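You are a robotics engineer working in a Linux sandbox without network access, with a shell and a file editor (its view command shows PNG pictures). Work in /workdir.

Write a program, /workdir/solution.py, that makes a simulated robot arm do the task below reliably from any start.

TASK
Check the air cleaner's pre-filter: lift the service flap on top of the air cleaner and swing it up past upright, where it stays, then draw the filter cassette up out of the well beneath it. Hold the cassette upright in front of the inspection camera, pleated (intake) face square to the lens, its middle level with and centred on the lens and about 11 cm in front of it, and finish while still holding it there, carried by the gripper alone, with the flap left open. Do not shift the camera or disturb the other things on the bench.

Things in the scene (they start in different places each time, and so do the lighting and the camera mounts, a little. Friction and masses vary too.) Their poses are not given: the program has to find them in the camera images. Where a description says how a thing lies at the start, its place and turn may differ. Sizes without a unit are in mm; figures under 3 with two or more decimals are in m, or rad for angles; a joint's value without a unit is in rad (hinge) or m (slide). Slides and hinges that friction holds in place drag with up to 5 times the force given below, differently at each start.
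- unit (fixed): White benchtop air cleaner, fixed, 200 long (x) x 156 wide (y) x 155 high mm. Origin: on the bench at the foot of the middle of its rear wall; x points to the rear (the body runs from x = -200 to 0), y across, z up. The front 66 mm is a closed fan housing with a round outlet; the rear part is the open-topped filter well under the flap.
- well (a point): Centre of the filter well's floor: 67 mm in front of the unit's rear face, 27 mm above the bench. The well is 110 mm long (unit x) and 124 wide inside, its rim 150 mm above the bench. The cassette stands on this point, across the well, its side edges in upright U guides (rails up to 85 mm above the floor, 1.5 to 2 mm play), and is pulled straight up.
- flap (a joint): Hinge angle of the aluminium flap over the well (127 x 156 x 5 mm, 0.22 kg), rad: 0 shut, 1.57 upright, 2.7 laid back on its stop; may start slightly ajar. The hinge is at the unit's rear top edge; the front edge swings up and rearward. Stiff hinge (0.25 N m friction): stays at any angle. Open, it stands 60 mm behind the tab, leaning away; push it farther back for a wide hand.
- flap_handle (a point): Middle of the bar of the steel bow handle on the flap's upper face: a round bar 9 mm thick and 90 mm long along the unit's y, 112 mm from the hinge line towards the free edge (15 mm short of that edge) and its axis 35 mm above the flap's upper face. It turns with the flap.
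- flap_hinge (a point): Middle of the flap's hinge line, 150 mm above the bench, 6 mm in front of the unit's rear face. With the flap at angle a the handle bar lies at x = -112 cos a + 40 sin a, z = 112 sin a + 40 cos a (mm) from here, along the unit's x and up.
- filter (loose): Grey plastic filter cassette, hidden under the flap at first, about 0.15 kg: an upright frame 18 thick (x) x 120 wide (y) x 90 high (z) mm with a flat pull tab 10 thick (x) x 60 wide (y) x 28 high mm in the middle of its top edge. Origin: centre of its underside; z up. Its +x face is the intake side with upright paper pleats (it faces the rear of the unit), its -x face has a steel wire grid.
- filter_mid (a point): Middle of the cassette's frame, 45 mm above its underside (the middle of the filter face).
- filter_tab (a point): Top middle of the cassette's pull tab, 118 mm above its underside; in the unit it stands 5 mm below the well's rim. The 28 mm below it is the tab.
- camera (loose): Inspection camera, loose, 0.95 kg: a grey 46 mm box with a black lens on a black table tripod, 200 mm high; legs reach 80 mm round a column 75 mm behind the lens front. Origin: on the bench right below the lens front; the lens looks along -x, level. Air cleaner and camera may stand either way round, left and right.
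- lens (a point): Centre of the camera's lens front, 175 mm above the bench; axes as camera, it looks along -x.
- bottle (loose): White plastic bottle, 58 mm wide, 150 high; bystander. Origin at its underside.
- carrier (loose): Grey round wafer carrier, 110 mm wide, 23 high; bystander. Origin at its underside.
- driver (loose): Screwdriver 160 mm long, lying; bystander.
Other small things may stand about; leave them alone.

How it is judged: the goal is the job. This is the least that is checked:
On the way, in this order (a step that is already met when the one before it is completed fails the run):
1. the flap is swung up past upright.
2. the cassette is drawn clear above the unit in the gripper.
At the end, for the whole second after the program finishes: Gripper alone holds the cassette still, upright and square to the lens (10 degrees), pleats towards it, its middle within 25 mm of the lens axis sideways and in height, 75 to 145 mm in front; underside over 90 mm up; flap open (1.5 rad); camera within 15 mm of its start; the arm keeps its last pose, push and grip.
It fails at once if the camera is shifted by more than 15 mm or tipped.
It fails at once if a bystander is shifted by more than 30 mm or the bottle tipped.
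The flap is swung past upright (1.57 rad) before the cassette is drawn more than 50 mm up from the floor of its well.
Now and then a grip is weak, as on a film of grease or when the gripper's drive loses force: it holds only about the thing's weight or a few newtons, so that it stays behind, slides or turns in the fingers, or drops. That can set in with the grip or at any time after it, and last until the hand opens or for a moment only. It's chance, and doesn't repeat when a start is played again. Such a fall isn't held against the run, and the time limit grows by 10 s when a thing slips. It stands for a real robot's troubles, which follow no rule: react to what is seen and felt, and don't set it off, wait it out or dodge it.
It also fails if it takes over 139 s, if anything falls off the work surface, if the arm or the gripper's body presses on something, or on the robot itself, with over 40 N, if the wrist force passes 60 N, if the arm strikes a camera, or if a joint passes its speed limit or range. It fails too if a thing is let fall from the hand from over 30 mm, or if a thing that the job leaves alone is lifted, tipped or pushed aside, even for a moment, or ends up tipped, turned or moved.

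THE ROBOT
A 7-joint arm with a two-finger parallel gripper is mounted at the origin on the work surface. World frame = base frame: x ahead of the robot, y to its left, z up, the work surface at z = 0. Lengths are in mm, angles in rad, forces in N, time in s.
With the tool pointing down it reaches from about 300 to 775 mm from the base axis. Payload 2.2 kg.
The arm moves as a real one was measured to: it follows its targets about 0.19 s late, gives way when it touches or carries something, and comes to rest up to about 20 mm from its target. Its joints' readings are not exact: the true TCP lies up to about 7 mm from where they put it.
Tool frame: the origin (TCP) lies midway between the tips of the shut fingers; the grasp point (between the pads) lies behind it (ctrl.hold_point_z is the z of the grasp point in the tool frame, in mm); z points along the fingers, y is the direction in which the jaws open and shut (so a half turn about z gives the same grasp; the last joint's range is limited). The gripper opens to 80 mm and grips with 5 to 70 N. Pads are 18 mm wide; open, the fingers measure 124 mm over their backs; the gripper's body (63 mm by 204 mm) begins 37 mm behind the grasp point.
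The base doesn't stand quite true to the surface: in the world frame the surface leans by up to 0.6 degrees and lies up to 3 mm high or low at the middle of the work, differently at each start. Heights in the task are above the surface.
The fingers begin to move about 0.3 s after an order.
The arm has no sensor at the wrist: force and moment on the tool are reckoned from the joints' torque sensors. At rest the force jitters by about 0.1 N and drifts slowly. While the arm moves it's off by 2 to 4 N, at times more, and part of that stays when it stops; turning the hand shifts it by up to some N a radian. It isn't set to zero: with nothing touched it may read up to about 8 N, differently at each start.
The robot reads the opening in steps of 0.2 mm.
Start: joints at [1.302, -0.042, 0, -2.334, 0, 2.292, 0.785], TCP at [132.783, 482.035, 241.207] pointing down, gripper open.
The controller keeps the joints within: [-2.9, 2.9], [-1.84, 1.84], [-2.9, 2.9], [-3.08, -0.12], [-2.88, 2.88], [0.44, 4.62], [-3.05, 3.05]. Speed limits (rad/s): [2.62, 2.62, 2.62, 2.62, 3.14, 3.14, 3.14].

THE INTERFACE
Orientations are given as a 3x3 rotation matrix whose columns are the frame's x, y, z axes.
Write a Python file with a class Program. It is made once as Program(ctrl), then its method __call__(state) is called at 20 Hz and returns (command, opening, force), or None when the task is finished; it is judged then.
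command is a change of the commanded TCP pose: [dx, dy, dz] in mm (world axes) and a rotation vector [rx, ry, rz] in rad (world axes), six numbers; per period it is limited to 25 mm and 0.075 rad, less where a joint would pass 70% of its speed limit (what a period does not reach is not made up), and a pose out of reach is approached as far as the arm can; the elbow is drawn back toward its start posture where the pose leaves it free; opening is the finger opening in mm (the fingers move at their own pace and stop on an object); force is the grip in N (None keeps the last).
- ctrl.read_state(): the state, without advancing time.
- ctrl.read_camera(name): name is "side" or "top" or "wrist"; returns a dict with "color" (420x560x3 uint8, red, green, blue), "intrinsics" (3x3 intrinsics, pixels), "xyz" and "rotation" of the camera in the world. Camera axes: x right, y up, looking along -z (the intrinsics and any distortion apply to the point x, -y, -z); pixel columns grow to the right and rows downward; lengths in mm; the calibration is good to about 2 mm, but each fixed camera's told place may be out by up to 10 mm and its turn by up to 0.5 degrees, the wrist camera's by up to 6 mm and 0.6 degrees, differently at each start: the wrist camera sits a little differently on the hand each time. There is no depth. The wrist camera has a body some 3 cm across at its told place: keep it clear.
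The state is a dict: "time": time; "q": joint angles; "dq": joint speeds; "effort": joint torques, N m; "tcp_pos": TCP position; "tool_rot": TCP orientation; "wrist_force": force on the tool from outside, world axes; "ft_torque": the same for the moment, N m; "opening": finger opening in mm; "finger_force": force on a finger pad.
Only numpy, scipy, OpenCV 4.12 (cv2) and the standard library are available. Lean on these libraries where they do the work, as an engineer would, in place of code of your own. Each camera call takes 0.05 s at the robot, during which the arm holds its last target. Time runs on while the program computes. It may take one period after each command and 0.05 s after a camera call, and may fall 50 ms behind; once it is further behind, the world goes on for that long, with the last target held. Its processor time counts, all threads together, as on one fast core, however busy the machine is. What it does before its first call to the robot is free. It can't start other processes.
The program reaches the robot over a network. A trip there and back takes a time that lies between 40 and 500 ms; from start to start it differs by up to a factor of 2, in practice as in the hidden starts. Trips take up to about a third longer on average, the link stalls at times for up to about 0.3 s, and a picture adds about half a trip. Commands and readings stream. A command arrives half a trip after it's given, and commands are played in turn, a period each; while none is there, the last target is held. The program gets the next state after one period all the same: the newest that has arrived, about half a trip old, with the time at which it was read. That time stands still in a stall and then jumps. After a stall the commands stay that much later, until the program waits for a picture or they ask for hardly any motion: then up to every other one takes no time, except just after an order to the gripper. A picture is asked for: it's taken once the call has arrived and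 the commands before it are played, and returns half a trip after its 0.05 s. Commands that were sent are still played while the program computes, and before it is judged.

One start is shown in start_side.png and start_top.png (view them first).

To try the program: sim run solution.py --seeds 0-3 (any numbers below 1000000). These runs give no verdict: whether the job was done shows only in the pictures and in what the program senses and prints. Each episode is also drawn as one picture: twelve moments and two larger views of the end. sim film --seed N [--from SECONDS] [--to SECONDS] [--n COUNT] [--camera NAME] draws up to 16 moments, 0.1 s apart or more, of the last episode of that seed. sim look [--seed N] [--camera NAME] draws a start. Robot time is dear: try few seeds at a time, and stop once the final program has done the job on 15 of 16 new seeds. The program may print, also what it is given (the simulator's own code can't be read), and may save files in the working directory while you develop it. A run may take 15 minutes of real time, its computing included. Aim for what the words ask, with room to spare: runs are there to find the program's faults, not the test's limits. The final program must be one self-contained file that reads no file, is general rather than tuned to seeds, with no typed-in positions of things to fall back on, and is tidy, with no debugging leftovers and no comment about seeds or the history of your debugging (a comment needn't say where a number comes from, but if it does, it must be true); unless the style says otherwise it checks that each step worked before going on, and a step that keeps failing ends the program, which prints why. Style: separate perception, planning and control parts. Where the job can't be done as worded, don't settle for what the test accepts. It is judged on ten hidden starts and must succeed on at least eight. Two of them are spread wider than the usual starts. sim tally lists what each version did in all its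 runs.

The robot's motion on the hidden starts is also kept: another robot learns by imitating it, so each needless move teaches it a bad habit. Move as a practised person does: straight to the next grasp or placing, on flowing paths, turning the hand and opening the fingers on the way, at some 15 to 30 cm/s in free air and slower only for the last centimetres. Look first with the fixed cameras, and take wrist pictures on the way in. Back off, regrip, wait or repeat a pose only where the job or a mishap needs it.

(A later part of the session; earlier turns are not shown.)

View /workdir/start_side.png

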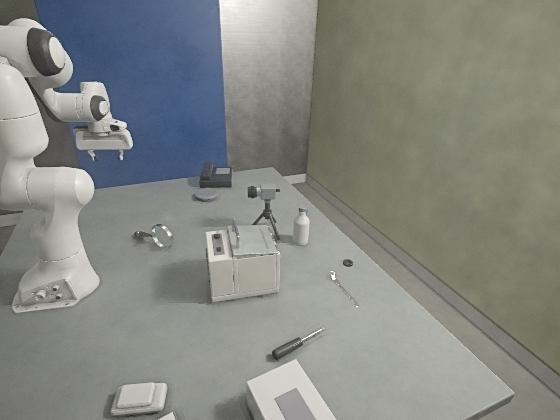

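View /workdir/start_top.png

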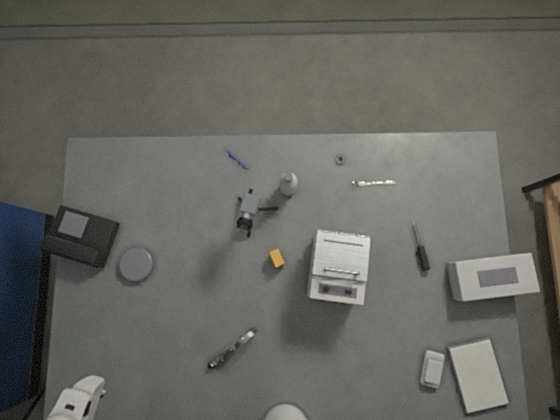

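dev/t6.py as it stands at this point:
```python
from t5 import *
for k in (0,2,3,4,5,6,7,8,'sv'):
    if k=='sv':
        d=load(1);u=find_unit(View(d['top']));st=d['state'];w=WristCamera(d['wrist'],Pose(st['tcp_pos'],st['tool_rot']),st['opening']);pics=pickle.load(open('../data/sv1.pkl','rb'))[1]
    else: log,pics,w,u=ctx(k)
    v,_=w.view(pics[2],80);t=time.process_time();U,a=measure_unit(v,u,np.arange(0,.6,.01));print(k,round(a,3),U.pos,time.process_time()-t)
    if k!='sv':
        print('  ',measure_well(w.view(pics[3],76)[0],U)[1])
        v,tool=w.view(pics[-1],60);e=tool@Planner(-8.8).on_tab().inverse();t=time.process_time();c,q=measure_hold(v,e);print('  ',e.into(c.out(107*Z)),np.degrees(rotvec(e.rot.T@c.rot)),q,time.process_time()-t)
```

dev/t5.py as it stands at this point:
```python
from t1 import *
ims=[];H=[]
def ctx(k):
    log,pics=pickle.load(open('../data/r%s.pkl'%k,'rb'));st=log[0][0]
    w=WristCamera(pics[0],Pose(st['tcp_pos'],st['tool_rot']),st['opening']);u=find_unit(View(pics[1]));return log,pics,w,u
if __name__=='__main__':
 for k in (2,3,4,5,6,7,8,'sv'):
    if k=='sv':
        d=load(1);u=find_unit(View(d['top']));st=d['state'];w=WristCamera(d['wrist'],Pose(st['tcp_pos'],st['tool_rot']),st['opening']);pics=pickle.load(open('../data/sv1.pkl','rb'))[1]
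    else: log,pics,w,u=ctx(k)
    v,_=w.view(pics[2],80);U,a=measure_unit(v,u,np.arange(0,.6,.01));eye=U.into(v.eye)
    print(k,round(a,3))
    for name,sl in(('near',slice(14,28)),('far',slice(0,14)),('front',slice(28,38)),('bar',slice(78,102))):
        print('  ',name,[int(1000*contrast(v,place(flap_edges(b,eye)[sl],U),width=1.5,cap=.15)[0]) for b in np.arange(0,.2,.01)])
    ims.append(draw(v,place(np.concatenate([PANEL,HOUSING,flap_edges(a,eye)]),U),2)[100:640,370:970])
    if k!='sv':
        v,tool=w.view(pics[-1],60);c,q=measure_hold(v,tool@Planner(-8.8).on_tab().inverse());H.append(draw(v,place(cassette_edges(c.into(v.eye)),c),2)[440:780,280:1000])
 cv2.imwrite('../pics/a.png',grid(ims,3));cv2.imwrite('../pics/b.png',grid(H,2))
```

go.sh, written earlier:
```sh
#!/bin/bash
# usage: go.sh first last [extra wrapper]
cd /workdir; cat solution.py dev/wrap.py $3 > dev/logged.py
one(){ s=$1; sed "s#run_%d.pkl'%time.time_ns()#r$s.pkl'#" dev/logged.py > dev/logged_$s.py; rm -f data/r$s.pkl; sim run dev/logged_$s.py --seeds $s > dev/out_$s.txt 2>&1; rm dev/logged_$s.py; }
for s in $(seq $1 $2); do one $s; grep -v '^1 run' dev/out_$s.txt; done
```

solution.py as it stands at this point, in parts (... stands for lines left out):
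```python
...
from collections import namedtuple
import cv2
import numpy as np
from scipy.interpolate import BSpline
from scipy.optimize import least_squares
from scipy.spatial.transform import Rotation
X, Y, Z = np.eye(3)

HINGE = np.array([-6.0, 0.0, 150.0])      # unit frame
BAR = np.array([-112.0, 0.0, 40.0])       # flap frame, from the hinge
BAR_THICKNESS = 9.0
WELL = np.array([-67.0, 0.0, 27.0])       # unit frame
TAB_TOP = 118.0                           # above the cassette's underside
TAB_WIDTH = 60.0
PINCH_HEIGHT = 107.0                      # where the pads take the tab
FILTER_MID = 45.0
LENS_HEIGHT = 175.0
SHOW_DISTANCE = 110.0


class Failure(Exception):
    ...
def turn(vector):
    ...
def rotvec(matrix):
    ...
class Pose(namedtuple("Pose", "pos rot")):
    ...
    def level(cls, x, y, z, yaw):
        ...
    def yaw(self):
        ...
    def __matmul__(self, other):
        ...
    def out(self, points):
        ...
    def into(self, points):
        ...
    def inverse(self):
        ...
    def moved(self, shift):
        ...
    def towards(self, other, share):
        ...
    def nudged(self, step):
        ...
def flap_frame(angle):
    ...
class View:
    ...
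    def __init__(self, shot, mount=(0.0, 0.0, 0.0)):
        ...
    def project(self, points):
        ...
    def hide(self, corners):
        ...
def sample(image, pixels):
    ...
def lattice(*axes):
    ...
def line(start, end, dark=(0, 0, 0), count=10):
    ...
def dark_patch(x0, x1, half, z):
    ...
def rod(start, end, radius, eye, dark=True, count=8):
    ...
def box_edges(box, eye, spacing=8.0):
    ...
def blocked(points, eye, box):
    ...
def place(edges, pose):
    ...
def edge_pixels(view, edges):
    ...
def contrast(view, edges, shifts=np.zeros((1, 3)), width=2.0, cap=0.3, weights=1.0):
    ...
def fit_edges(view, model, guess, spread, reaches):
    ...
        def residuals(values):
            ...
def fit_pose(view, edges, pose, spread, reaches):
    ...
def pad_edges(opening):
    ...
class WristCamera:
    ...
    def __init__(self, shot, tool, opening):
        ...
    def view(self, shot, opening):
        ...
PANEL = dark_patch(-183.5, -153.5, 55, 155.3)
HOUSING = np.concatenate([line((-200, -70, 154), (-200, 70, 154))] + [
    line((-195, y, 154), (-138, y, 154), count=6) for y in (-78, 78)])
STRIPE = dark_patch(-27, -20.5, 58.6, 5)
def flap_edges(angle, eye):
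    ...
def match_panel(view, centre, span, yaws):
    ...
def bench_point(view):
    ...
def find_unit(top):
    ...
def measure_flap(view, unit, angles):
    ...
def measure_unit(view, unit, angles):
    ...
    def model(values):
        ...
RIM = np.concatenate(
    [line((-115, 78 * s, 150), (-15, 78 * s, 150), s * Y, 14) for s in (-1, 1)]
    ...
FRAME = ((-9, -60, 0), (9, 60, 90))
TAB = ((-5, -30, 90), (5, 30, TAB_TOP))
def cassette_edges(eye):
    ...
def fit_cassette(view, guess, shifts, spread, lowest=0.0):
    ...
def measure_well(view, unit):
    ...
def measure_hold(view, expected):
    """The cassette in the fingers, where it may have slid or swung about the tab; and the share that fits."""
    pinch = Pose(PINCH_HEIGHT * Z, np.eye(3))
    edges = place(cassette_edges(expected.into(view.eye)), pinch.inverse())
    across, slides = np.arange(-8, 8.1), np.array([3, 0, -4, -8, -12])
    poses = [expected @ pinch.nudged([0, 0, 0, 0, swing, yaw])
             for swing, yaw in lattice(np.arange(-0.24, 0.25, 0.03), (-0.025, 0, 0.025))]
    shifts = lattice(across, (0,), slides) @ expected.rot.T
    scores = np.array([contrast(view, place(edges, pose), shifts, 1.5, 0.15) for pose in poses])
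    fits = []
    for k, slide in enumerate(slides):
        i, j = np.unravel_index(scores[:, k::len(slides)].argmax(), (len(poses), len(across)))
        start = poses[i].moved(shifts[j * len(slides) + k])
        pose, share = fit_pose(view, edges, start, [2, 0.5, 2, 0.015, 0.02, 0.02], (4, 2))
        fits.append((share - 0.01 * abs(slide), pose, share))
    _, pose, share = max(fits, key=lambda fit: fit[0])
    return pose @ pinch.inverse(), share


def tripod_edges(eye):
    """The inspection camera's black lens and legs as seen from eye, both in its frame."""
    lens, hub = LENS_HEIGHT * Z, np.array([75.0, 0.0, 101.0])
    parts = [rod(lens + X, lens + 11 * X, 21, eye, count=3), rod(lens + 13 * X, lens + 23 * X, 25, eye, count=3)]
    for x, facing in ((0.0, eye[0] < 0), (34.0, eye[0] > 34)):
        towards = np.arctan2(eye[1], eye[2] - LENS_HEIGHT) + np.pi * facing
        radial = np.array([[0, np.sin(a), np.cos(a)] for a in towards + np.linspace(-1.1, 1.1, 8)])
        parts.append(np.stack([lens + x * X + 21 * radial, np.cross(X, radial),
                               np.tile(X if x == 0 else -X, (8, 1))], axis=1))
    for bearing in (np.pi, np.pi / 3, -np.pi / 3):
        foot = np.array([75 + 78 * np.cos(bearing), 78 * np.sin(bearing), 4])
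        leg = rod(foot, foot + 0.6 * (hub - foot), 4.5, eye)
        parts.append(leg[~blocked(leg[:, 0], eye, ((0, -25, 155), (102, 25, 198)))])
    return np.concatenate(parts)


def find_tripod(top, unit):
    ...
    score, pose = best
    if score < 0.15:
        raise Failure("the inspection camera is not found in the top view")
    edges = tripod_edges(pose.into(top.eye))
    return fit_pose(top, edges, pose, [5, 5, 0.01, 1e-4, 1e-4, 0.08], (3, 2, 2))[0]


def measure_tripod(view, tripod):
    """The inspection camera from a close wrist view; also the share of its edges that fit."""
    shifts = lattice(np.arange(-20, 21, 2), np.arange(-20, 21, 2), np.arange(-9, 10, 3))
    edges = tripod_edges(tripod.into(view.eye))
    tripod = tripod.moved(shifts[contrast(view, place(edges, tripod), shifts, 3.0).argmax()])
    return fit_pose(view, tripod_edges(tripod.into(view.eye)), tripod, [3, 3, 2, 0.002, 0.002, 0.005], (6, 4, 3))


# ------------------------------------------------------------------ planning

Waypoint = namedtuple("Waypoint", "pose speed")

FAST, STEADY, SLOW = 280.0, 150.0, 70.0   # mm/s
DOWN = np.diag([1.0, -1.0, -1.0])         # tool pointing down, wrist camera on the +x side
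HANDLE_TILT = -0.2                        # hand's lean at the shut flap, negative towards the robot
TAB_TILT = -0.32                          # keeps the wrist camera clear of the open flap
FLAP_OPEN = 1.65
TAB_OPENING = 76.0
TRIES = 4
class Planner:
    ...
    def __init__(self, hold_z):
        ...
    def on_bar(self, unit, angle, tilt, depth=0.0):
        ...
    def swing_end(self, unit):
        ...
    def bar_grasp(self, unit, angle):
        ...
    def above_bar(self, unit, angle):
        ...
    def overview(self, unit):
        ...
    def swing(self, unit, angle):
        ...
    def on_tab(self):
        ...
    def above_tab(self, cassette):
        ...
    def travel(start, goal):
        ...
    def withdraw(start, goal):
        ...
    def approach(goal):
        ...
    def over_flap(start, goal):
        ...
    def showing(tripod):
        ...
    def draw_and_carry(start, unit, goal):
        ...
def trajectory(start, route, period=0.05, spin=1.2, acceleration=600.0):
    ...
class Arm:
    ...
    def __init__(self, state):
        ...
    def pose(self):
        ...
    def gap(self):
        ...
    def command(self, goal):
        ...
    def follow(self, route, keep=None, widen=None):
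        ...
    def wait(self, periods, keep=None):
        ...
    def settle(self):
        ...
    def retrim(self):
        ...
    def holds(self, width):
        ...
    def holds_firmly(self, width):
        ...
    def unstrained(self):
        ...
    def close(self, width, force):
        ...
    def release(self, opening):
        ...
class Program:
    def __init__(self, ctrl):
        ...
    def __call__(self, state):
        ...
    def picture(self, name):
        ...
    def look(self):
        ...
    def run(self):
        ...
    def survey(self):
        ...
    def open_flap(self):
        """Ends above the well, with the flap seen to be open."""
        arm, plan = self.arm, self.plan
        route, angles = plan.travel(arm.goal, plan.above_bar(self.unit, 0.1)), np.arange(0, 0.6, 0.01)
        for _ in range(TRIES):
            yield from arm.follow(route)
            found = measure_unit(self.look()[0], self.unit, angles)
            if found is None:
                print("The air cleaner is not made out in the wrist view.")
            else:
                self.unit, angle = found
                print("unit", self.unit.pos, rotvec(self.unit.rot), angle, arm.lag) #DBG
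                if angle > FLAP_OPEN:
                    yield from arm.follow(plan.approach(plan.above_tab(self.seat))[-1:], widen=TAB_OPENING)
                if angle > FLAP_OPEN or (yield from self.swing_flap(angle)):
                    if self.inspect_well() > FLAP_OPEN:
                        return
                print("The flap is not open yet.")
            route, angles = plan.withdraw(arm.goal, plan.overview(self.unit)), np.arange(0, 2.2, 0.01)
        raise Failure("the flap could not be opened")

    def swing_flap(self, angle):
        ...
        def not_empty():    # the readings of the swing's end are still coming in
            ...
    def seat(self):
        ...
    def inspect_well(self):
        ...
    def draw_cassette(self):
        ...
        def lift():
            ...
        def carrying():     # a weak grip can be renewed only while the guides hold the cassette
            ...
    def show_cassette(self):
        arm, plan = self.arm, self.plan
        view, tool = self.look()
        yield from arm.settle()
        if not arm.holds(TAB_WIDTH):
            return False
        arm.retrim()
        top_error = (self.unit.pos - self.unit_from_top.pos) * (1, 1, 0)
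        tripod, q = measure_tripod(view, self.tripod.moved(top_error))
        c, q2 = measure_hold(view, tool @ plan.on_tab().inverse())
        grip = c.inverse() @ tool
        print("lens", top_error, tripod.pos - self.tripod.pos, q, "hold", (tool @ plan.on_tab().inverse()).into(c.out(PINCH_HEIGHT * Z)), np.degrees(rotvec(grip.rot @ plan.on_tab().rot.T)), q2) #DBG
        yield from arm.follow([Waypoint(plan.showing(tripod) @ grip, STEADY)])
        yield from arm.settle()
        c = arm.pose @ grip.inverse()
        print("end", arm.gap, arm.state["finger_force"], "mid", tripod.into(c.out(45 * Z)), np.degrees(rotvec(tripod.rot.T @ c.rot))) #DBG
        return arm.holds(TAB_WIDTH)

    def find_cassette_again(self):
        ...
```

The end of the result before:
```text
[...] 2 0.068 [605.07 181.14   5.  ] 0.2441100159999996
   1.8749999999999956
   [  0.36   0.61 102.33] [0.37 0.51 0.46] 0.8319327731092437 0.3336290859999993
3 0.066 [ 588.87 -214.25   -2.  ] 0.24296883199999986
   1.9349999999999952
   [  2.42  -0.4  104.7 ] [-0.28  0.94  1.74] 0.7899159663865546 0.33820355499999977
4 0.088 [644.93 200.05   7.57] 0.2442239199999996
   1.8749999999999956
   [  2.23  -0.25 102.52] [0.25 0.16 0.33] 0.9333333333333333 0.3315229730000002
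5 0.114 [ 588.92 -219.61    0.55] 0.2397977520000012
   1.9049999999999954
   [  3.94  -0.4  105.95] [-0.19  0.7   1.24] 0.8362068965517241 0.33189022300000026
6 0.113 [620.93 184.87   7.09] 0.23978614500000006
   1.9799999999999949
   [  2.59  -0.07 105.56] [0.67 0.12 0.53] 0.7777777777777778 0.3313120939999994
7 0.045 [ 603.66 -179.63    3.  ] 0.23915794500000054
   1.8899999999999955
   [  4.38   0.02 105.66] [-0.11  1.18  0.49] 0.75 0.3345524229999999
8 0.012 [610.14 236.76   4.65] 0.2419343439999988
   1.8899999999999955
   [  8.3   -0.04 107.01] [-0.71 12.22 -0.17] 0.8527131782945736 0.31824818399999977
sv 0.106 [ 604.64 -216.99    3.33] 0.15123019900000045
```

```bash
cd /workdir; python3 - <<'E'
s=open('solution.py').read()
def rep(a,b):
    global s
    assert a in s,a
    s=s.replace(a,b)
rep("np.arange(-0.24, 0.25, 0.03), (-0.025, 0, 0.025)","(-0.03, 0, 0.03), (-0.025, 0, 0.025)")
rep("[2, 0.5, 2, 0.015, 0.02, 0.02], (4, 2))\n        fits","[2, 0.5, 2, 0.01, 0.01, 0.02], (4, 2))\n        fits")
rep("where it may have slid or swung about the tab","where it may have slid")
rep("np.array([3, 0, -4, -8, -12])","np.array([2, -2, -6, -11])")
rep("np.arange(0, 0.6, 0.01)","np.arange(0, 0.45, 0.01)")
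open('solution.py','w').write(s)
E
cd dev; python3 t6.py | grep '\] \['; ./go.sh 1 1; ./go.sh 9 19
```

```text
   [ -2.7    0.31 106.11] [0.66 1.03 0.68] 0.7678571428571429 0.16378969199999993
   [ -0.14   0.35 100.88] [ 0.31 -0.18  0.47] 0.8991596638655462 0.16630981999999994
   [  2.76  -0.5  105.44] [-0.32  0.96  1.81] 0.8135593220338984 0.1683223509999996
   [  2.33   0.32 102.77] [0.23 0.13 0.47] 0.9576271186440678 0.17223776700000037
   [  3.1    0.12 102.51] [ 0.16 -0.2   2.17] 0.8151260504201681 0.16916025500000043
   [  2.38   0.62 103.56] [0.09 0.02 0.55] 0.8319327731092437 0.16637832600000024
   [  3.98  -0.67 104.43] [-0.04  1.06  0.54] 0.7916666666666666 0.12381855199999947
   [  4.54   0.49 103.17] [-0.06  0.95 -0.27] 0.8032786885245902 0.12474815300000053
seed 1: ran (23.98 s, 0.44 s of it while the program computed)
  peaks (forces smoothed over 0.04 s; joint_speed as a share of its limit): {'wrist_N': 11.53, 'joint_speed': 0.39}
  printed:
    unit [ 604.46 -216.14    2.27] [-0.    0.    0.26] 0.10564617519332385 0.7888666666666667
    bar True 8.398 [ 0.24 -1.41 -0.57]
    well [ 602.85 -211.51    3.9 ] 1.8899999999999955 [-66.74   1.92  27.1 ] 0.8255813953488372
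    tab True 59.526999999999994 [-1.22  1.24  3.89]
    lens [ 10.32 -20.19   0.  ] [ 19.59 -12.5   -1.55] 0.8983050847457628 hold [  2.15  -0.38 106.45] [ 0.41 -1.01 -1.12] 0.7711864406779662
    end 59.526999999999994 44.97427582740784 mid [-110.57   -3.24  174.97] [-0.4   0.03 -0.19]
    Done: the cassette is held in front of the lens.
       grip 15.80 firm gap 59.5 f 45.0 z 134
seed 1 drawn, picture: /workdir/pics/film_37_1.png
seed 9: ran (23.38 s, 0.41 s of it while the program computed)
  peaks (forces smoothed over 0.04 s; joint_speed as a share of its limit): {'wrist_N': 12.24, 'joint_speed': 0.46}
  printed:
    unit [ 629.59 -174.66    1.85] [-0.    0.    0.16] 0.10322563337247692 0.7888666666666666
    bar True 8.398 [-0.33 -1.51 -0.73]
    well [ 629.01 -170.96    3.38] 1.8749999999999956 [-67.32  -0.72  27.02] 0.6976744186046512
    tab True 59.526999999999994 [-0.61  1.12  3.08]
    lens [-4.62 -8.74  0.  ] [ 2.84 -0.31 -4.97] 0.576271186440678 hold [ -0.09  -0.38 102.09] [ 0.17 -0.63 -0.89] 0.8319327731092437
    end 59.526999999999994 44.96543884277344 mid [-112.25   -2.52  174.04] [-0.29 -0.08 -0.14]
    Done: the cassette is held in front of the lens.
       grip 8.20 firm gap 8.4 f 30.0 z 192
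seed 9 drawn, picture: /workdir/pics/film_38_9.png
seed 10: ran (22.77 s, 0.49 s of it while the program computed)
  peaks (forces smoothed over 0.04 s; joint_speed as a share of its limit): {'wrist_N': 10.93, 'joint_speed': 0.61}
  printed:
    unit [645.89 174.92   6.23] [ 0.   -0.   -0.22] 0.08734850118426177 0.7277333333333333
    bar True 8.398 [-2.78  0.18  0.26]
    well [643.87 179.34   7.02] 1.9049999999999954 [-67.05   1.31  26.87] 0.6744186046511628
    tab True 59.526999999999994 [ 0.68 -2.66  3.32]
    lens [4.59 3.54 0.  ] [ 9.01 -9.63 -8.58] 0.9482758620689655 hold [ -2.51   0.31 101.64] [-0.05 -0.88 -0.32] 0.8407079646017699
    end 59.526999999999994 44.987343549728394 mid [-112.51    4.35  174.85] [1.16 0.62 0.4 ]
    Done: the cassette is held in front of the lens.
       grip 7.33 firm gap 8.4 f 30.0 z 195
       grip 14.53 firm gap 59.5 f 45.0 z 136
seed 10 drawn, picture: /workdir/pics/film_39_10.png
seed 11: ran (21.56 s, 0.43 s of it while the program computed)
  peaks (forces smoothed over 0.04 s; joint_speed as a share of its limit): {'wrist_N': 14.18, 'joint_speed': 0.64}
  printed:
    unit [596.71 198.89   0.19] [-0.   -0.   -0.29] 0.04651234424128895 0.6888666666666665
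    bar True 8.398 [-6.33 -3.34 -1.93]
    well [592.94 202.55  -1.33] 1.9049999999999954 [-67.25  -0.69  26.97] 0.7209302325581395
    tab True 59.526999999999994 [ 1.04 -0.35  3.67]
    lens [17.76  3.41 -0.  ] [16.92 -6.21  5.03] 0.7413793103448276 hold [ -4.22   0.72 102.28] [-0.24  0.17 -0.53] 0.9009009009009009
    end 59.526999999999994 44.94606971740723 mid [-114.34    1.8   172.25] [0.37 0.27 0.13]
    Done: the cassette is held in front of the lens.
       grip 6.82 firm gap 8.4 f 30.0 z 182
       grip 13.59 none gap 76.1 f 0.0 z 128
       grip 14.03 firm gap 59.5 f 44.9 z 128
seed 11 drawn, picture: /workdir/pics/film_40_11.png
seed 12: ran (24.35 s, 0.46 s of it while the program computed)
  peaks (forces smoothed over 0.04 s; joint_speed as a share of its limit): {'wrist_N': 11.43, 'joint_speed': 0.51}
  printed:
    unit [ 604.27 -230.52    4.98] [-0.01 -0.   -0.21] 0.030483898280526393 0.8444
    bar True 8.398 [-1.79 -0.54 -0.1 ]
    well [ 605.7  -224.96    6.  ] 1.964999999999995 [-68.83   0.89  27.04] 0.6744186046511628
    tab True 59.526999999999994 [-0.65  0.51  2.21]
    lens [  6.97 -10.94   0.  ] [12.7  -0.7  -4.44] 0.6440677966101694 hold [-1.44  0.64 96.16] [-0.91  1.13 -0.13] 0.8360655737704918
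    end 59.526999999999994 44.994701743125916 mid [-109.91    0.34  175.4 ] [-0.42  0.3   0.01]
    Done: the cassette is held in front of the lens.
seed 12 drawn, picture: /workdir/pics/film_41_12.png
seed 13: ran (23.83 s, 0.53 s of it while the program computed)
  peaks (forces smoothed over 0.04 s; joint_speed as a share of its limit): {'wrist_N': 18.16, 'joint_speed': 0.45}
  printed:
    unit [ 592.67 -172.24    3.83] [-0.   -0.   -0.15] 0.04745193217375837 0.8611333333333333
    bar True 8.398 [-3.   -0.95  1.67]
    well [ 591.38 -168.24    4.3 ] 1.8899999999999955 [-68.74  -0.74  26.97] 0.5581395348837209
    tab True 59.773999999999994 [-0.66  1.42  2.48]
    lens [-1.36 -8.86  0.  ] [ 4.88 -7.86 -4.67] 0.6833333333333333 hold [  0.36  -0.18 103.3 ] [ 0.45  0.28 -1.34] 0.8362068965517241
    end 59.526999999999994 44.99503791332245 mid [-109.18    0.3   175.8 ] [-0.2  -0.02  0.03]
    Done: the cassette is held in front of the lens.
       grip 8.26 firm gap 8.4 f 30.0 z 190
seed 13 drawn, picture: /workdir/pics/film_42_13.png
seed 14: ran (21.41 s, 0.5 s of it while the program computed)
  peaks (forces smoothed over 0.04 s; joint_speed as a share of its limit): {'wrist_N': 12.37, 'joint_speed': 0.44}
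  printed:
    unit [ 622.1  -205.53    2.24] [-0.01 -0.    0.2 ] 0.09127224104322545 0.6444666666666667
    bar True 8.398 [ 1.   -1.43 -0.76]
    well [ 622.31 -201.26    3.4 ] 1.8599999999999957 [-66.66  -1.33  27.01] 0.7674418604651163
    tab True 59.773999999999994 [-0.78  1.3   3.13]
    lens [  6.6  -13.51   0.  ] [ 12.03 -10.23   5.56] 0.6724137931034483 hold [-1.39  0.13 99.16] [-1.18 -1.09  0.27] 0.773109243697479
    end 59.526999999999994 44.96865391731262 mid [-114.33   -2.78  171.24] [-0.34  0.44 -0.24]
    Done: the cassette is held in front of the lens.
       grip 7.78 firm gap 8.4 f 30.0 z 191
seed 14 drawn, picture: /workdir/pics/film_43_14.png
seed 15: ran (22.84 s, 0.43 s of it while the program computed)
  peaks (forces smoothed over 0.04 s; joint_speed as a share of its limit): {'wrist_N': 13.79, 'joint_speed': 0.63}
  printed:
    unit [629.48 220.28   1.6 ] [-0.   -0.   -0.29] 0.10967497133592988 0.8056
    bar True 8.398 [-3.8  -0.12  0.11]
    well [627.6  226.63   1.22] 1.8599999999999957 [-66.49  -2.02  27.11] 0.7441860465116279
    tab True 59.526999999999994 [-0.31  0.11  4.22]
    lens [ 6.34 -2.48  0.  ] [ 11.17 -11.15  -9.88] 0.8275862068965517 hold [-6.    0.56 97.96] [-1.62 -1.06  0.7 ] 0.6851851851851852
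    end 59.526999999999994 44.91226315498352 mid [-112.42    3.25  173.32] [0.22 0.1  0.13]
    Done: the cassette is held in front of the lens.
       grip 7.17 firm gap 8.4 f 30.0 z 193
       grip 14.67 firm gap 59.5 f 44.9 z 131
seed 15 drawn, picture: /workdir/pics/film_44_15.png
seed 16: ran (23.35 s, 0.38 s of it while the program computed)
  peaks (forces smoothed over 0.04 s; joint_speed as a share of its limit): {'wrist_N': 12.81, 'joint_speed': 0.54}
  printed:
    unit [ 622.18 -247.83    7.81] [-0.01  0.   -0.1 ] 0.07608309538764578 0.8222666666666666
    bar True 8.398 [-0.82 -0.6  -1.35]
    well [ 622.02 -243.41    8.29] 1.8749999999999956 [-67.3    2.05  26.99] 0.8255813953488372
    tab True 59.526999999999994 [-1.14  0.7   2.77]
    lens [10.8   1.78  0.  ] [16.39  6.43  0.21] 0.7068965517241379 hold [  0.77  -0.28 102.44] [-0.12 -0.82 -0.83] 0.8389830508474576
    end 59.526999999999994 44.98401582241058 mid [-113.96   -1.53  171.25] [ 0.01  0.53 -0.07]
    Done: the cassette is held in front of the lens.
       grip 8.43 firm gap 8.4 f 29.9 z 194
seed 16 drawn, picture: /workdir/pics/film_45_16.png
seed 17: ran (22.37 s, 0.44 s of it while the program computed)
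  peaks (forces smoothed over 0.04 s; joint_speed as a share of its limit): {'wrist_N': 16.96, 'joint_speed': 0.59}
  printed:
    unit [639.95 168.57   6.24] [ 0.  -0.  -0.1] 0.11015476722849558 0.7222666666666666
    bar True 8.398 [-4.12  0.61  0.34]
    well [636.44 173.84   6.23] 1.9349999999999952 [-66.86   0.45  27.01] 0.872093023255814
    tab True 59.526999999999994 [ 0.69 -1.23  3.69]
    lens [15.82 -5.54  0.  ] [ 14.44 -19.3   -3.94] 0.5517241379310345 hold [ -4.32  -0.3  110.57] [-0.33  0.89 -0.12] 0.7752808988764045
    end 59.526999999999994 44.91131901741028 mid [-108.56   -1.09  175.47] [ 0.07  0.1  -0.11]
    Done: the cassette is held in front of the lens.
       grip 7.07 firm gap 8.4 f 30.0 z 197
       grip 13.96 none gap 76.1 f 0.2 z 134
       grip 14.32 firm gap 59.5 f 44.9 z 135
seed 17 drawn, picture: /workdir/pics/film_46_17.png
seed 18: ran (23.45 s, 0.38 s of it while the program computed)
  peaks (forces smoothed over 0.04 s; joint_speed as a share of its limit): {'wrist_N': 15.47, 'joint_speed': 0.55}
  printed:
    unit [ 642.68 -204.13    5.08] [-0.   -0.   -0.27] 0.09372747554428654 0.8500000000000001
    bar True 8.398 [-2.54  0.02  0.37]
    well [ 642.63 -198.4     4.66] 1.9049999999999954 [-66.53   2.3   26.98] 0.8023255813953488
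    tab True 59.526999999999994 [-0.78  0.78  2.53]
    lens [ 3.49 -8.21  0.  ] [ 0.78 -3.17 -0.42] 0.48214285714285715 hold [ -2.35  -0.51 100.06] [-0.02  1.48 -0.83] 0.8319327731092437
    end 59.526999999999994 44.989625215530396 mid [-114.03   -4.51  170.42] [-0.18  0.1  -0.08]
    Done: the cassette is held in front of the lens.
       grip 8.38 firm gap 8.4 f 30.0 z 195
       grip 15.72 firm gap 59.5 f 45.0 z 133
seed 18 drawn, picture: /workdir/pics/film_47_18.png
seed 19: ran (24.43 s, 0.47 s of it while the program computed)
  peaks (forces smoothed over 0.04 s; joint_speed as a share of its limit): {'wrist_N': 17.02, 'joint_speed': 0.48}
  printed:
    unit [ 604.49 -191.46    1.66] [-0.   -0.   -0.28] 0.05992819824039656 0.6111333333333333
    bar True 8.398 [-2.83 -0.47  0.77]
    well [ 604.59 -185.94    1.54] 1.8599999999999957 [-67.38   0.77  27.07] 0.6976744186046512
    tab True 59.526999999999994 [-0.7  -0.52  1.93]
    The grip on the tab is weak: taking it again.
    tab True 59.526999999999994 [ 2.05 -0.51  2.18]
    lens [ -0.67 -12.15   0.  ] [ 1.9  -9.21 13.87] 0.5263157894736842 hold [ -5.81  -0.1  101.97] [-0.02  1.23 -0.21] 0.7663551401869159
    end 59.526999999999994 44.988813400268555 mid [-113.28   -3.55  172.54] [-0.21 -0.06 -0.1 ]
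    Done: the cassette is held in front of the lens.
       grip 7.46 firm gap 8.4 f 29.9 z 188
       grip 14.59 firm gap 59.5 f 45.0 z 129
       grip 14.78 weak gap 59.8 f 19.4 z 129
       grip 14.98 - gap 60.0 f 10.4 z 129
seed 19 drawn, picture: /workdir/pics/film_48_19.png
```

```bash
cd /workdir/dev; cat > t7.py <<'E'
from t5 import *
ims=[]
for k in (1,9,10,11,12,13,14,15,16,17,18,19):
    log,pics,w,u=ctx(k);K=find_tripod(View(pics[1]),u)
    v,_=w.view(pics[2],80);U,a=measure_unit(v,u,np.arange(0,.45,.01));U=measure_well(w.view(pics[3],76)[0],U)[0]
    v,tool=w.view(pics[-1],60);K0=K.moved((U.pos-u.pos)*(1,1,0));t=time.process_time();K2,q=measure_tripod(v,K0);print(k,K2.pos-K0.pos,np.degrees(rotvec(K0.rot.T@K2.rot)),U.pos[2].round(1),round(q,2),time.process_time()-t)
    ims.append(draw(v,place(tripod_edges(K2.into(v.eye)),K2),3)[:560,620:1180])
cv2.imwrite('../pics/a.png',grid(ims,4))
E
python3 t7.py
```

View /workdir/pics/a.png

```text
1 [ 9.44  7.66 -1.69] [ 0.09 -0.27 -0.09] 4.0 0.88 0.09528788099999996
9 [ 7.55  8.44 -4.99] [ 0.02 -0.08 -0.05] 3.4 0.58 0.06674562400000017
10 [  3.76 -12.97  -7.6 ] [-0.01  0.1   0.07] 7.0 0.91 0.08473232000000053
11 [-1.24 -9.48  5.91] [-0.   -0.17 -0.21] -1.4 0.74 0.09282819099999973
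12 [ 6.73  9.98 -6.02] [ 0.14 -0.13 -0.2 ] 6.0 0.61 0.060218526999999966
13 [ 5.93  1.07 -3.9 ] [ 0.   -0.    0.01] 4.3 0.68 0.09486584700000122
14 [5.35 3.22 5.68] [-0.01 -0.26 -0.03] 3.3 0.71 0.08860079199999937
15 [ 4.72 -8.65 -9.92] [ 0.1  -0.26 -0.28] 1.2 0.83 0.09132225099999935
16 [5.62 4.61 0.16] [-0.11 -0.34 -0.19] 8.3 0.81 0.08566916499999877
17 [ -1.33 -13.65  -3.9 ] [-0.08 -0.14 -0.29] 6.2 0.53 0.0864313249999995
18 [-2.77  4.98 -0.31] [ 0.09 -0.07  0.08] 4.7 0.48 0.08627986000000121
19 [ 2.8   3.01 13.52] [ 0.06 -0.15 -0.27] 1.5 0.56 0.0885295389999996
```

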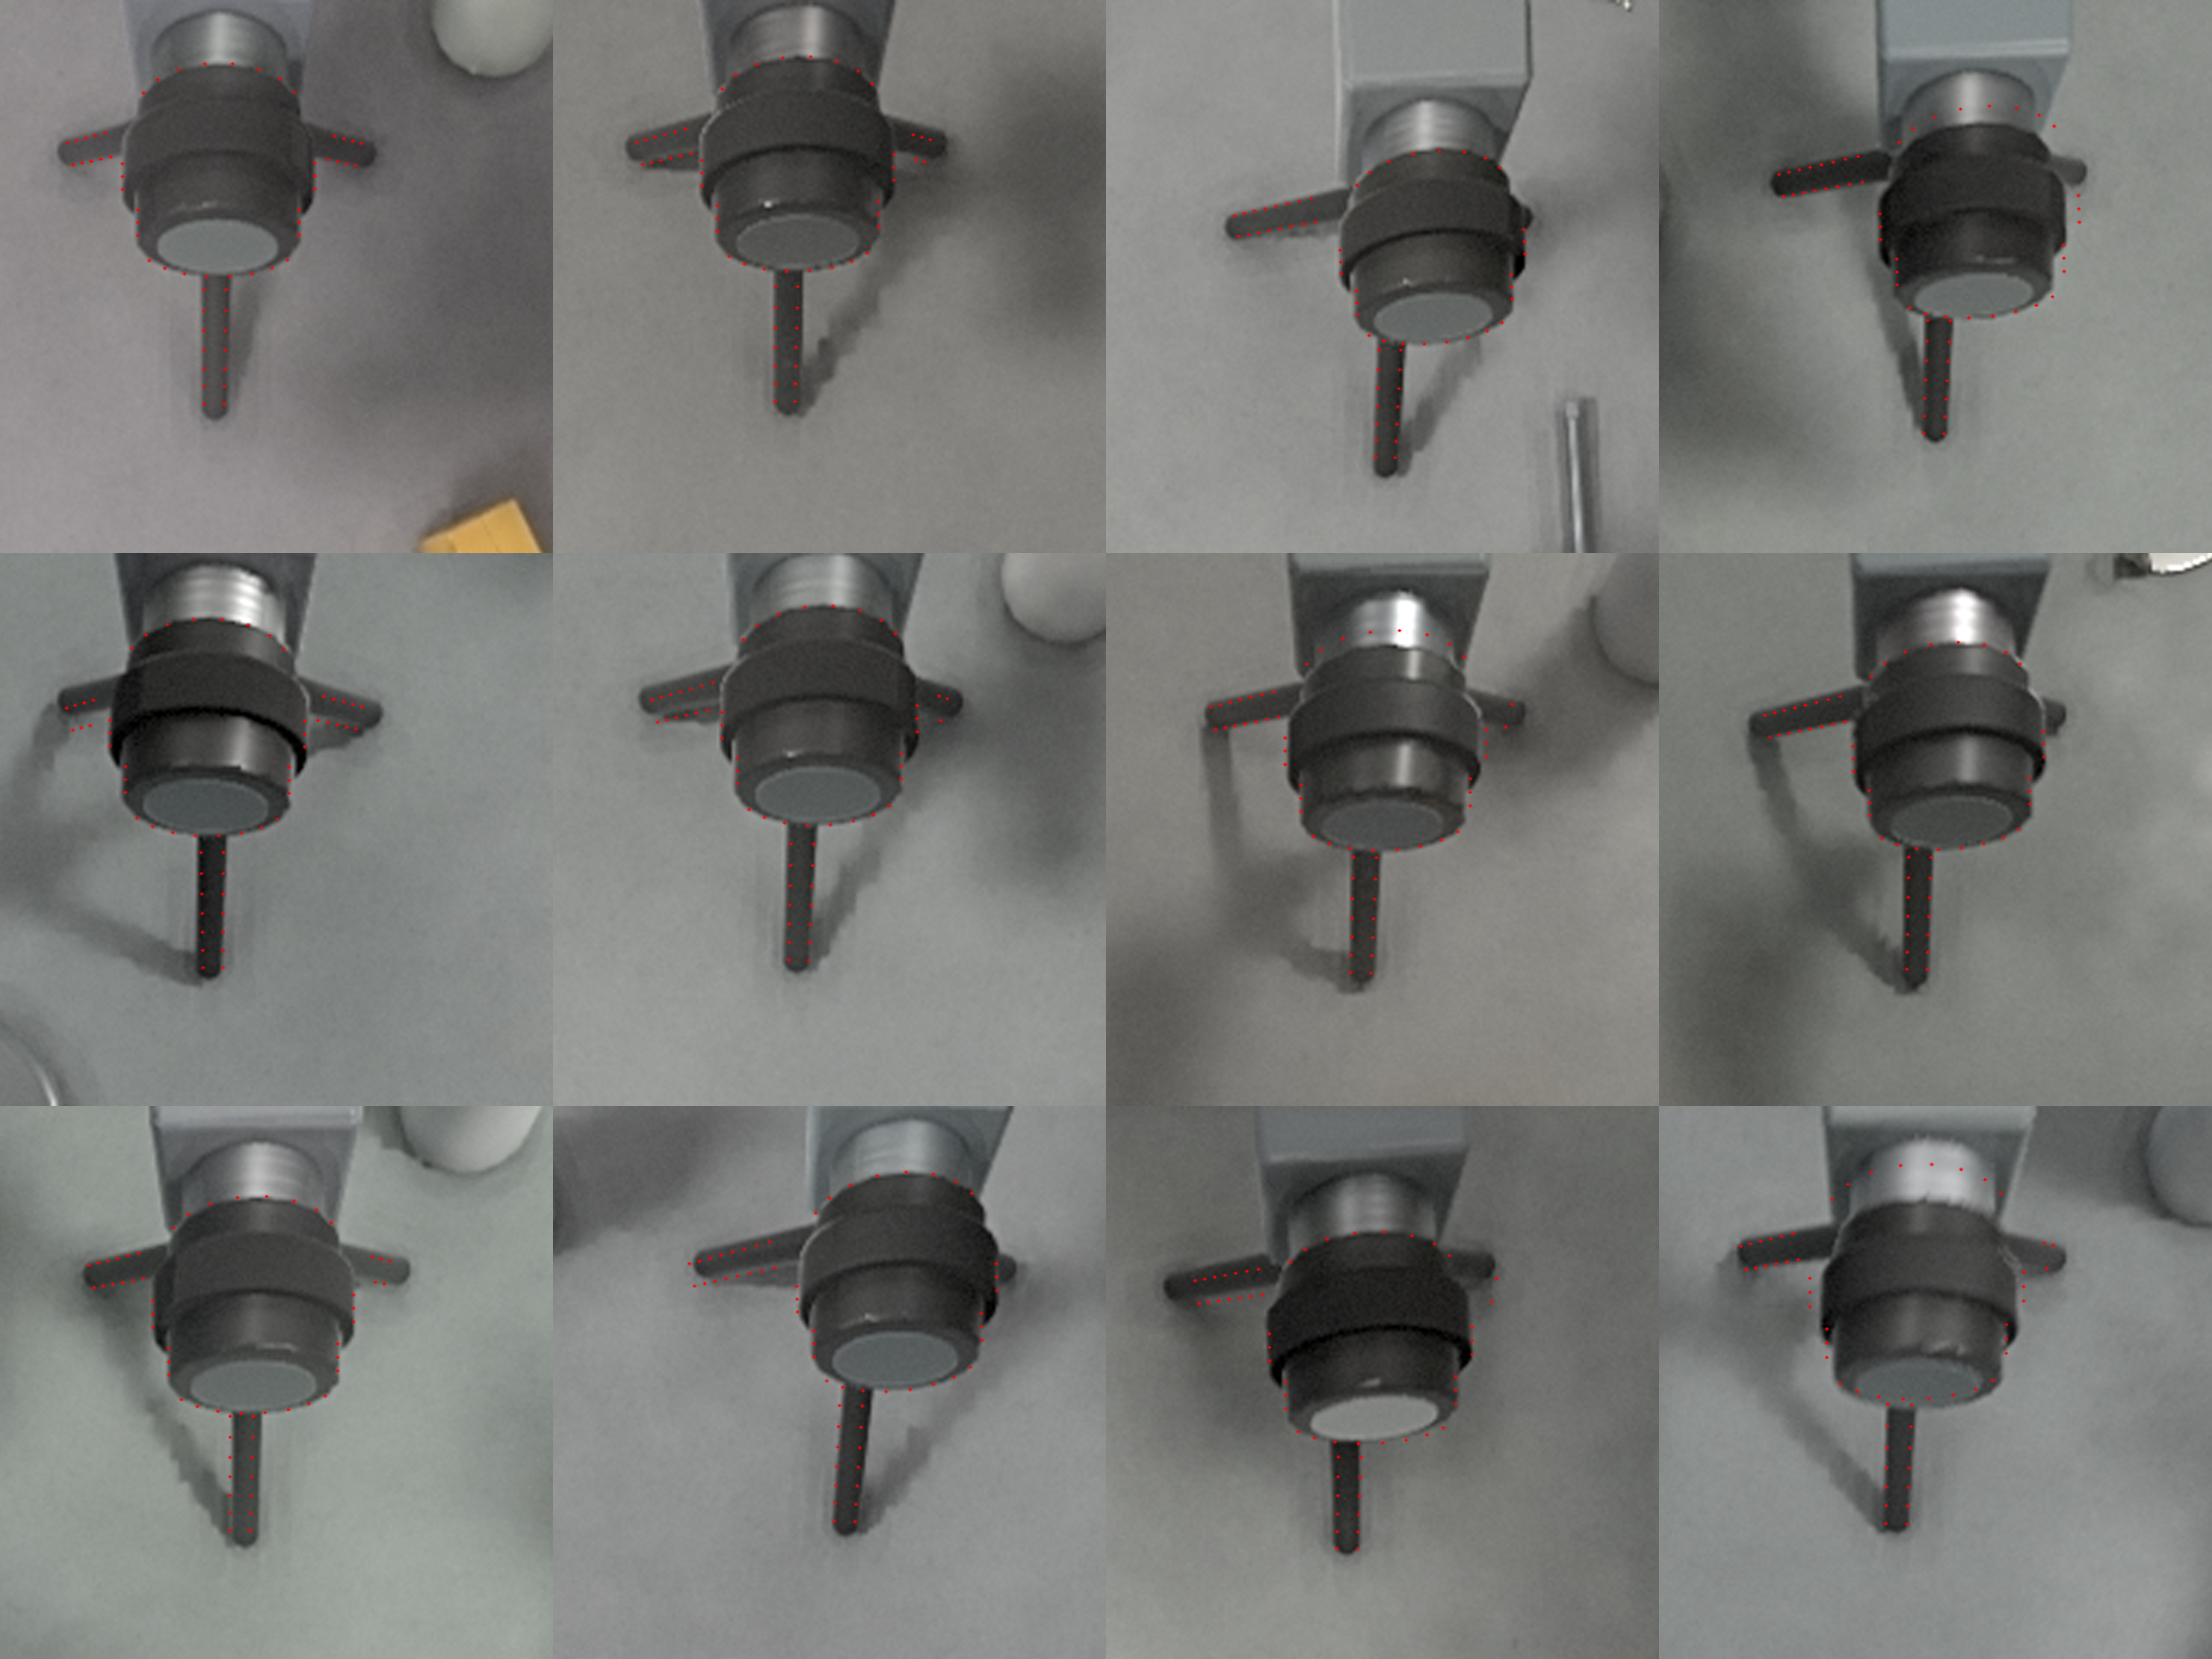

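```bash
cd /workdir; python3 - <<'E'
s=open('solution.py').read()
def rep(a,b):
    global s
    assert a in s,a
    s=s.replace(a,b)
def between(a,b,new):
    global s
    i=s.index(a);j=s.index(b,i) if b else len(s);s=s[:i]+new+s[j:]
between('def tripod_edges','    for bearing in','''def lens_edges(eye, count):
    """Outline of the inspection camera's black lens as seen from eye, both in the tripod's frame."""
    lens = LENS_HEIGHT * Z
    parts = [rod(lens + X, lens + 11 * X, 21, eye, count=count),
             rod(lens + 13 * X, lens + 23 * X, 25, eye, count=count)]
    for x, inward, facing in ((0.0, X, eye[0] < 0), (34.0, -X, eye[0] > 34)):
        angles = np.arctan2(eye[1], eye[2] - LENS_HEIGHT) + np.pi * facing + np.linspace(-1.1, 1.1, 3 * count)
        radial = np.c_[0 * angles, np.sin(angles), np.cos(angles)]
        parts.append(np.stack([lens + x * X + 21 * radial, np.cross(X, radial), 0 * radial + inward], axis=1))
    return np.concatenate(parts)


def tripod_edges(eye):
    """The lens and the three black legs."""
    parts, hub = [lens_edges(eye, 3)], np.array([75.0, 0.0, 101.0])
''')
between('def measure_tripod','# ------------------------------------------------------------------ planning','''def measure_lens(view, tripod):
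    """The tripod, shifted to where a close wrist view shows its lens, or None."""
    shifts = lattice(np.arange(-28, 29, 2), np.arange(-28, 29, 2), np.arange(-12, 13, 4))
    edges = place(lens_edges(tripod.into(view.eye), 4), tripod)
    tripod = tripod.moved(shifts[contrast(view, edges, shifts, 2.5).argmax()])
    tripod, share = fit_pose(view, lens_edges(tripod.into(view.eye), 6), tripod, [4, 4, 4, 1e-4, 1e-4, 1e-4], (5, 3, 2))
    print("share", share) #DBG
    return tripod if share > 0.5 else None


''')
rep("tripod, q = measure_tripod(view, self.tripod.moved(top_error))","tripod, q = measure_lens(view, self.tripod.moved(top_error)), 0")
rep("PINCH_HEIGHT = 107.0 ","PINCH_HEIGHT = 104.5 ")
open('solution.py','w').write(s)
E
cd dev; sed -i 's/K2,q=measure_tripod(v,K0)/K2,q=measure_lens(v,K0),0/; s/tripod_edges(K2.into(v.eye))/lens_edges(K2.into(v.eye),6)/' t7.py; python3 t7.py | paste - -
cat > drop.py <<'E'
_Q=Program
class Program(_Q):
    def __call__(s,st):
        r=_Q.__call__(s,st)
        if r is None: return r
        a=s.arm
        if not hasattr(s,'_n'): s._n=0
        if a.force>40 and a.opening==0 and a.gap>55 and a.gap<62 and a.goal.pos[2]>150 or s._n: s._n+=1
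        if DROP<=s._n<DROP+8: return r[0],66,r[2]
        return r
E
for p in "20 45" "21 22"; do set -- $p; (echo "DROP=$2"; cat drop.py) > d.py; ./go.sh $1 $1 dev/d.py; done
```

```text
share 0.9333333333333333	1 [ 9.73  7.34 -4.16] [ 0.  0. -0.] 4.0 0 0.07380827999999973
share 0.9166666666666666	9 [ 7.96  8.24 -7.14] [-0.  0. -0.] 3.4 0 0.07482282200000023
share 0.9	10 [  4.33 -12.75  -6.85] [ 0.  0. -0.] 7.0 0 0.08410841599999941
share 0.9166666666666666	11 [  3.25 -10.47  -9.82] [ 0.  0. -0.] -1.4 0 0.07917900999999983
share 0.95	12 [ 7.42  9.15 -7.7 ] [ 0.  0. -0.] 6.0 0 0.07923456700000031
share 0.95	13 [ 6.22  1.17 -4.31] [ 0.  0. -0.] 4.3 0 0.10233396399999961
share 0.95	14 [ 8.85  3.48 -6.98] [ 0.  0. -0.] 3.3 0 0.0802681070000002
share 0.9333333333333333	15 [  4.66  -9.37 -11.81] [-0.  0. -0.] 1.2 0 0.07618431100000045
share 0.95	16 [ 5.49  4.61 -1.99] [ 0.  0. -0.] 8.3 0 0.1022167610000011
share 0.7833333333333333	17 [ -0.95 -13.55  -5.64] [ 0.  0. -0.] 6.2 0 0.081324544000001
share 0.85	18 [-2.92  4.99 -1.5 ] [0. 0. 0.] 4.7 0 0.07431429900000097
share 0.95	19 [ 7.32  1.41 -7.77] [ 0. -0. -0.] 1.5 0 0.077511089999998
seed 20: ran (52.23 s, 0.71 s of it while the program computed)
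  peaks (forces smoothed over 0.04 s; joint_speed as a share of its limit): {'wrist_N': 12.45, 'joint_speed': 0.48}
  printed:
    unit [ 607.93 -243.57    4.06] [-0.01 -0.    0.  ] 0.007074295454216349 0.7944666666666667
    bar True 8.398 [ 0.08 -0.74 -0.6 ]
    well [ 607.39 -238.55    5.23] 1.9199999999999953 [-66.92  -1.41  27.  ] 0.7093023255813954
    tab True 59.526999999999994 [-0.49  1.31  2.79]
    The cassette is not in the fingers.
    well [ 607.64 -238.33    5.66] 1.2449999999999997 [-65.63  -0.24  26.96] 0.5
    tab False 55.327999999999996 [0.76 0.78 0.34]
    The cassette is not in the fingers.
    well [ 613.62 -237.24    4.49] 1.7249999999999965 [-63.26  -0.24  27.03] 0.5064935064935064
    tab False 54.586999999999996 [-13.53   1.66   3.83]
    The cassette is not in the fingers.
    well [ 616.62 -237.24    4.72] 1.6349999999999971 [-64.02  -0.78  27.02] 0.5584415584415584
    tab False 56.068999999999996 [-14.19   0.5    3.54]
    The cassette is not in the fingers.
    well [ 618.63 -237.42    4.73] 1.6349999999999971 [-65.03  -0.37  27.  ] 0.44155844155844154
    Stopped: the cassette keeps slipping from the fingers
       grip 8.47 firm gap 8.4 f 30.0 z 183
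       grip 15.61 none gap 75.3 f 0.0 z 130
       grip 28.73 none gap 73.4 f 0.0 z 128
seed 20 drawn, picture: /workdir/pics/film_49_20.png
seed 21: ran (43.44 s, 0.68 s of it while the program computed)
  peaks (forces smoothed over 0.04 s; joint_speed as a share of its limit): {'wrist_N': 14.48, 'joint_speed': 0.62}
  printed:
    unit [637.23 207.63   5.76] [-0.   -0.   -0.25] 0.01772533797155526 0.6388666666666667
    bar True 8.398 [-3.84  2.39 -0.57]
    well [634.03 211.37   5.31] 1.8599999999999957 [-66.21  -0.26  26.99] 0.7558139534883721
    tab True 59.526999999999994 [-0.04 -1.22  4.32]
    The cassette is not in the fingers.
    well [633.73 211.61   5.56] 1.8599999999999957 [-70.77  -2.5   27.  ] 0.1744186046511628
    tab False 55.327999999999996 [-1.81 -0.96  2.1 ]
    The cassette is not in the fingers.
    well [638.58 210.38   4.84] 1.7099999999999966 [-62.96  -3.45  26.99] 0.3116883116883117
    tab False 56.068999999999996 [-13.76  -4.51   4.73]
    The cassette is not in the fingers.
    well [645.34 211.18  -0.58] 1.5449999999999977 [-62.06  -0.76  26.97] 0.5064935064935064
    tab False 52.858 [-15.07  -5.     4.69]
    The cassette is not in the fingers.
    well [651.62 211.6   -6.46] 1.349999999999999 [-61.85   0.24  27.01] 0.42857142857142855
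    Stopped: the cassette keeps slipping from the fingers
       grip 6.47 firm gap 8.4 f 30.0 z 186
       grip 13.12 none gap 76.1 f 0.0 z 132
       grip 23.31 - gap 55.3 f 0.4 z 130
       grip 29.58 none gap 76.1 f 0.2 z 141
       grip 29.94 none gap 74.3 f 0.0 z 134
       grip 36.91 none gap 68.4 f 0.3 z 128
       grip 37.07 - gap 52.9 f 0.3 z 127
seed 21 drawn, picture: /workdir/pics/film_50_21.png
```

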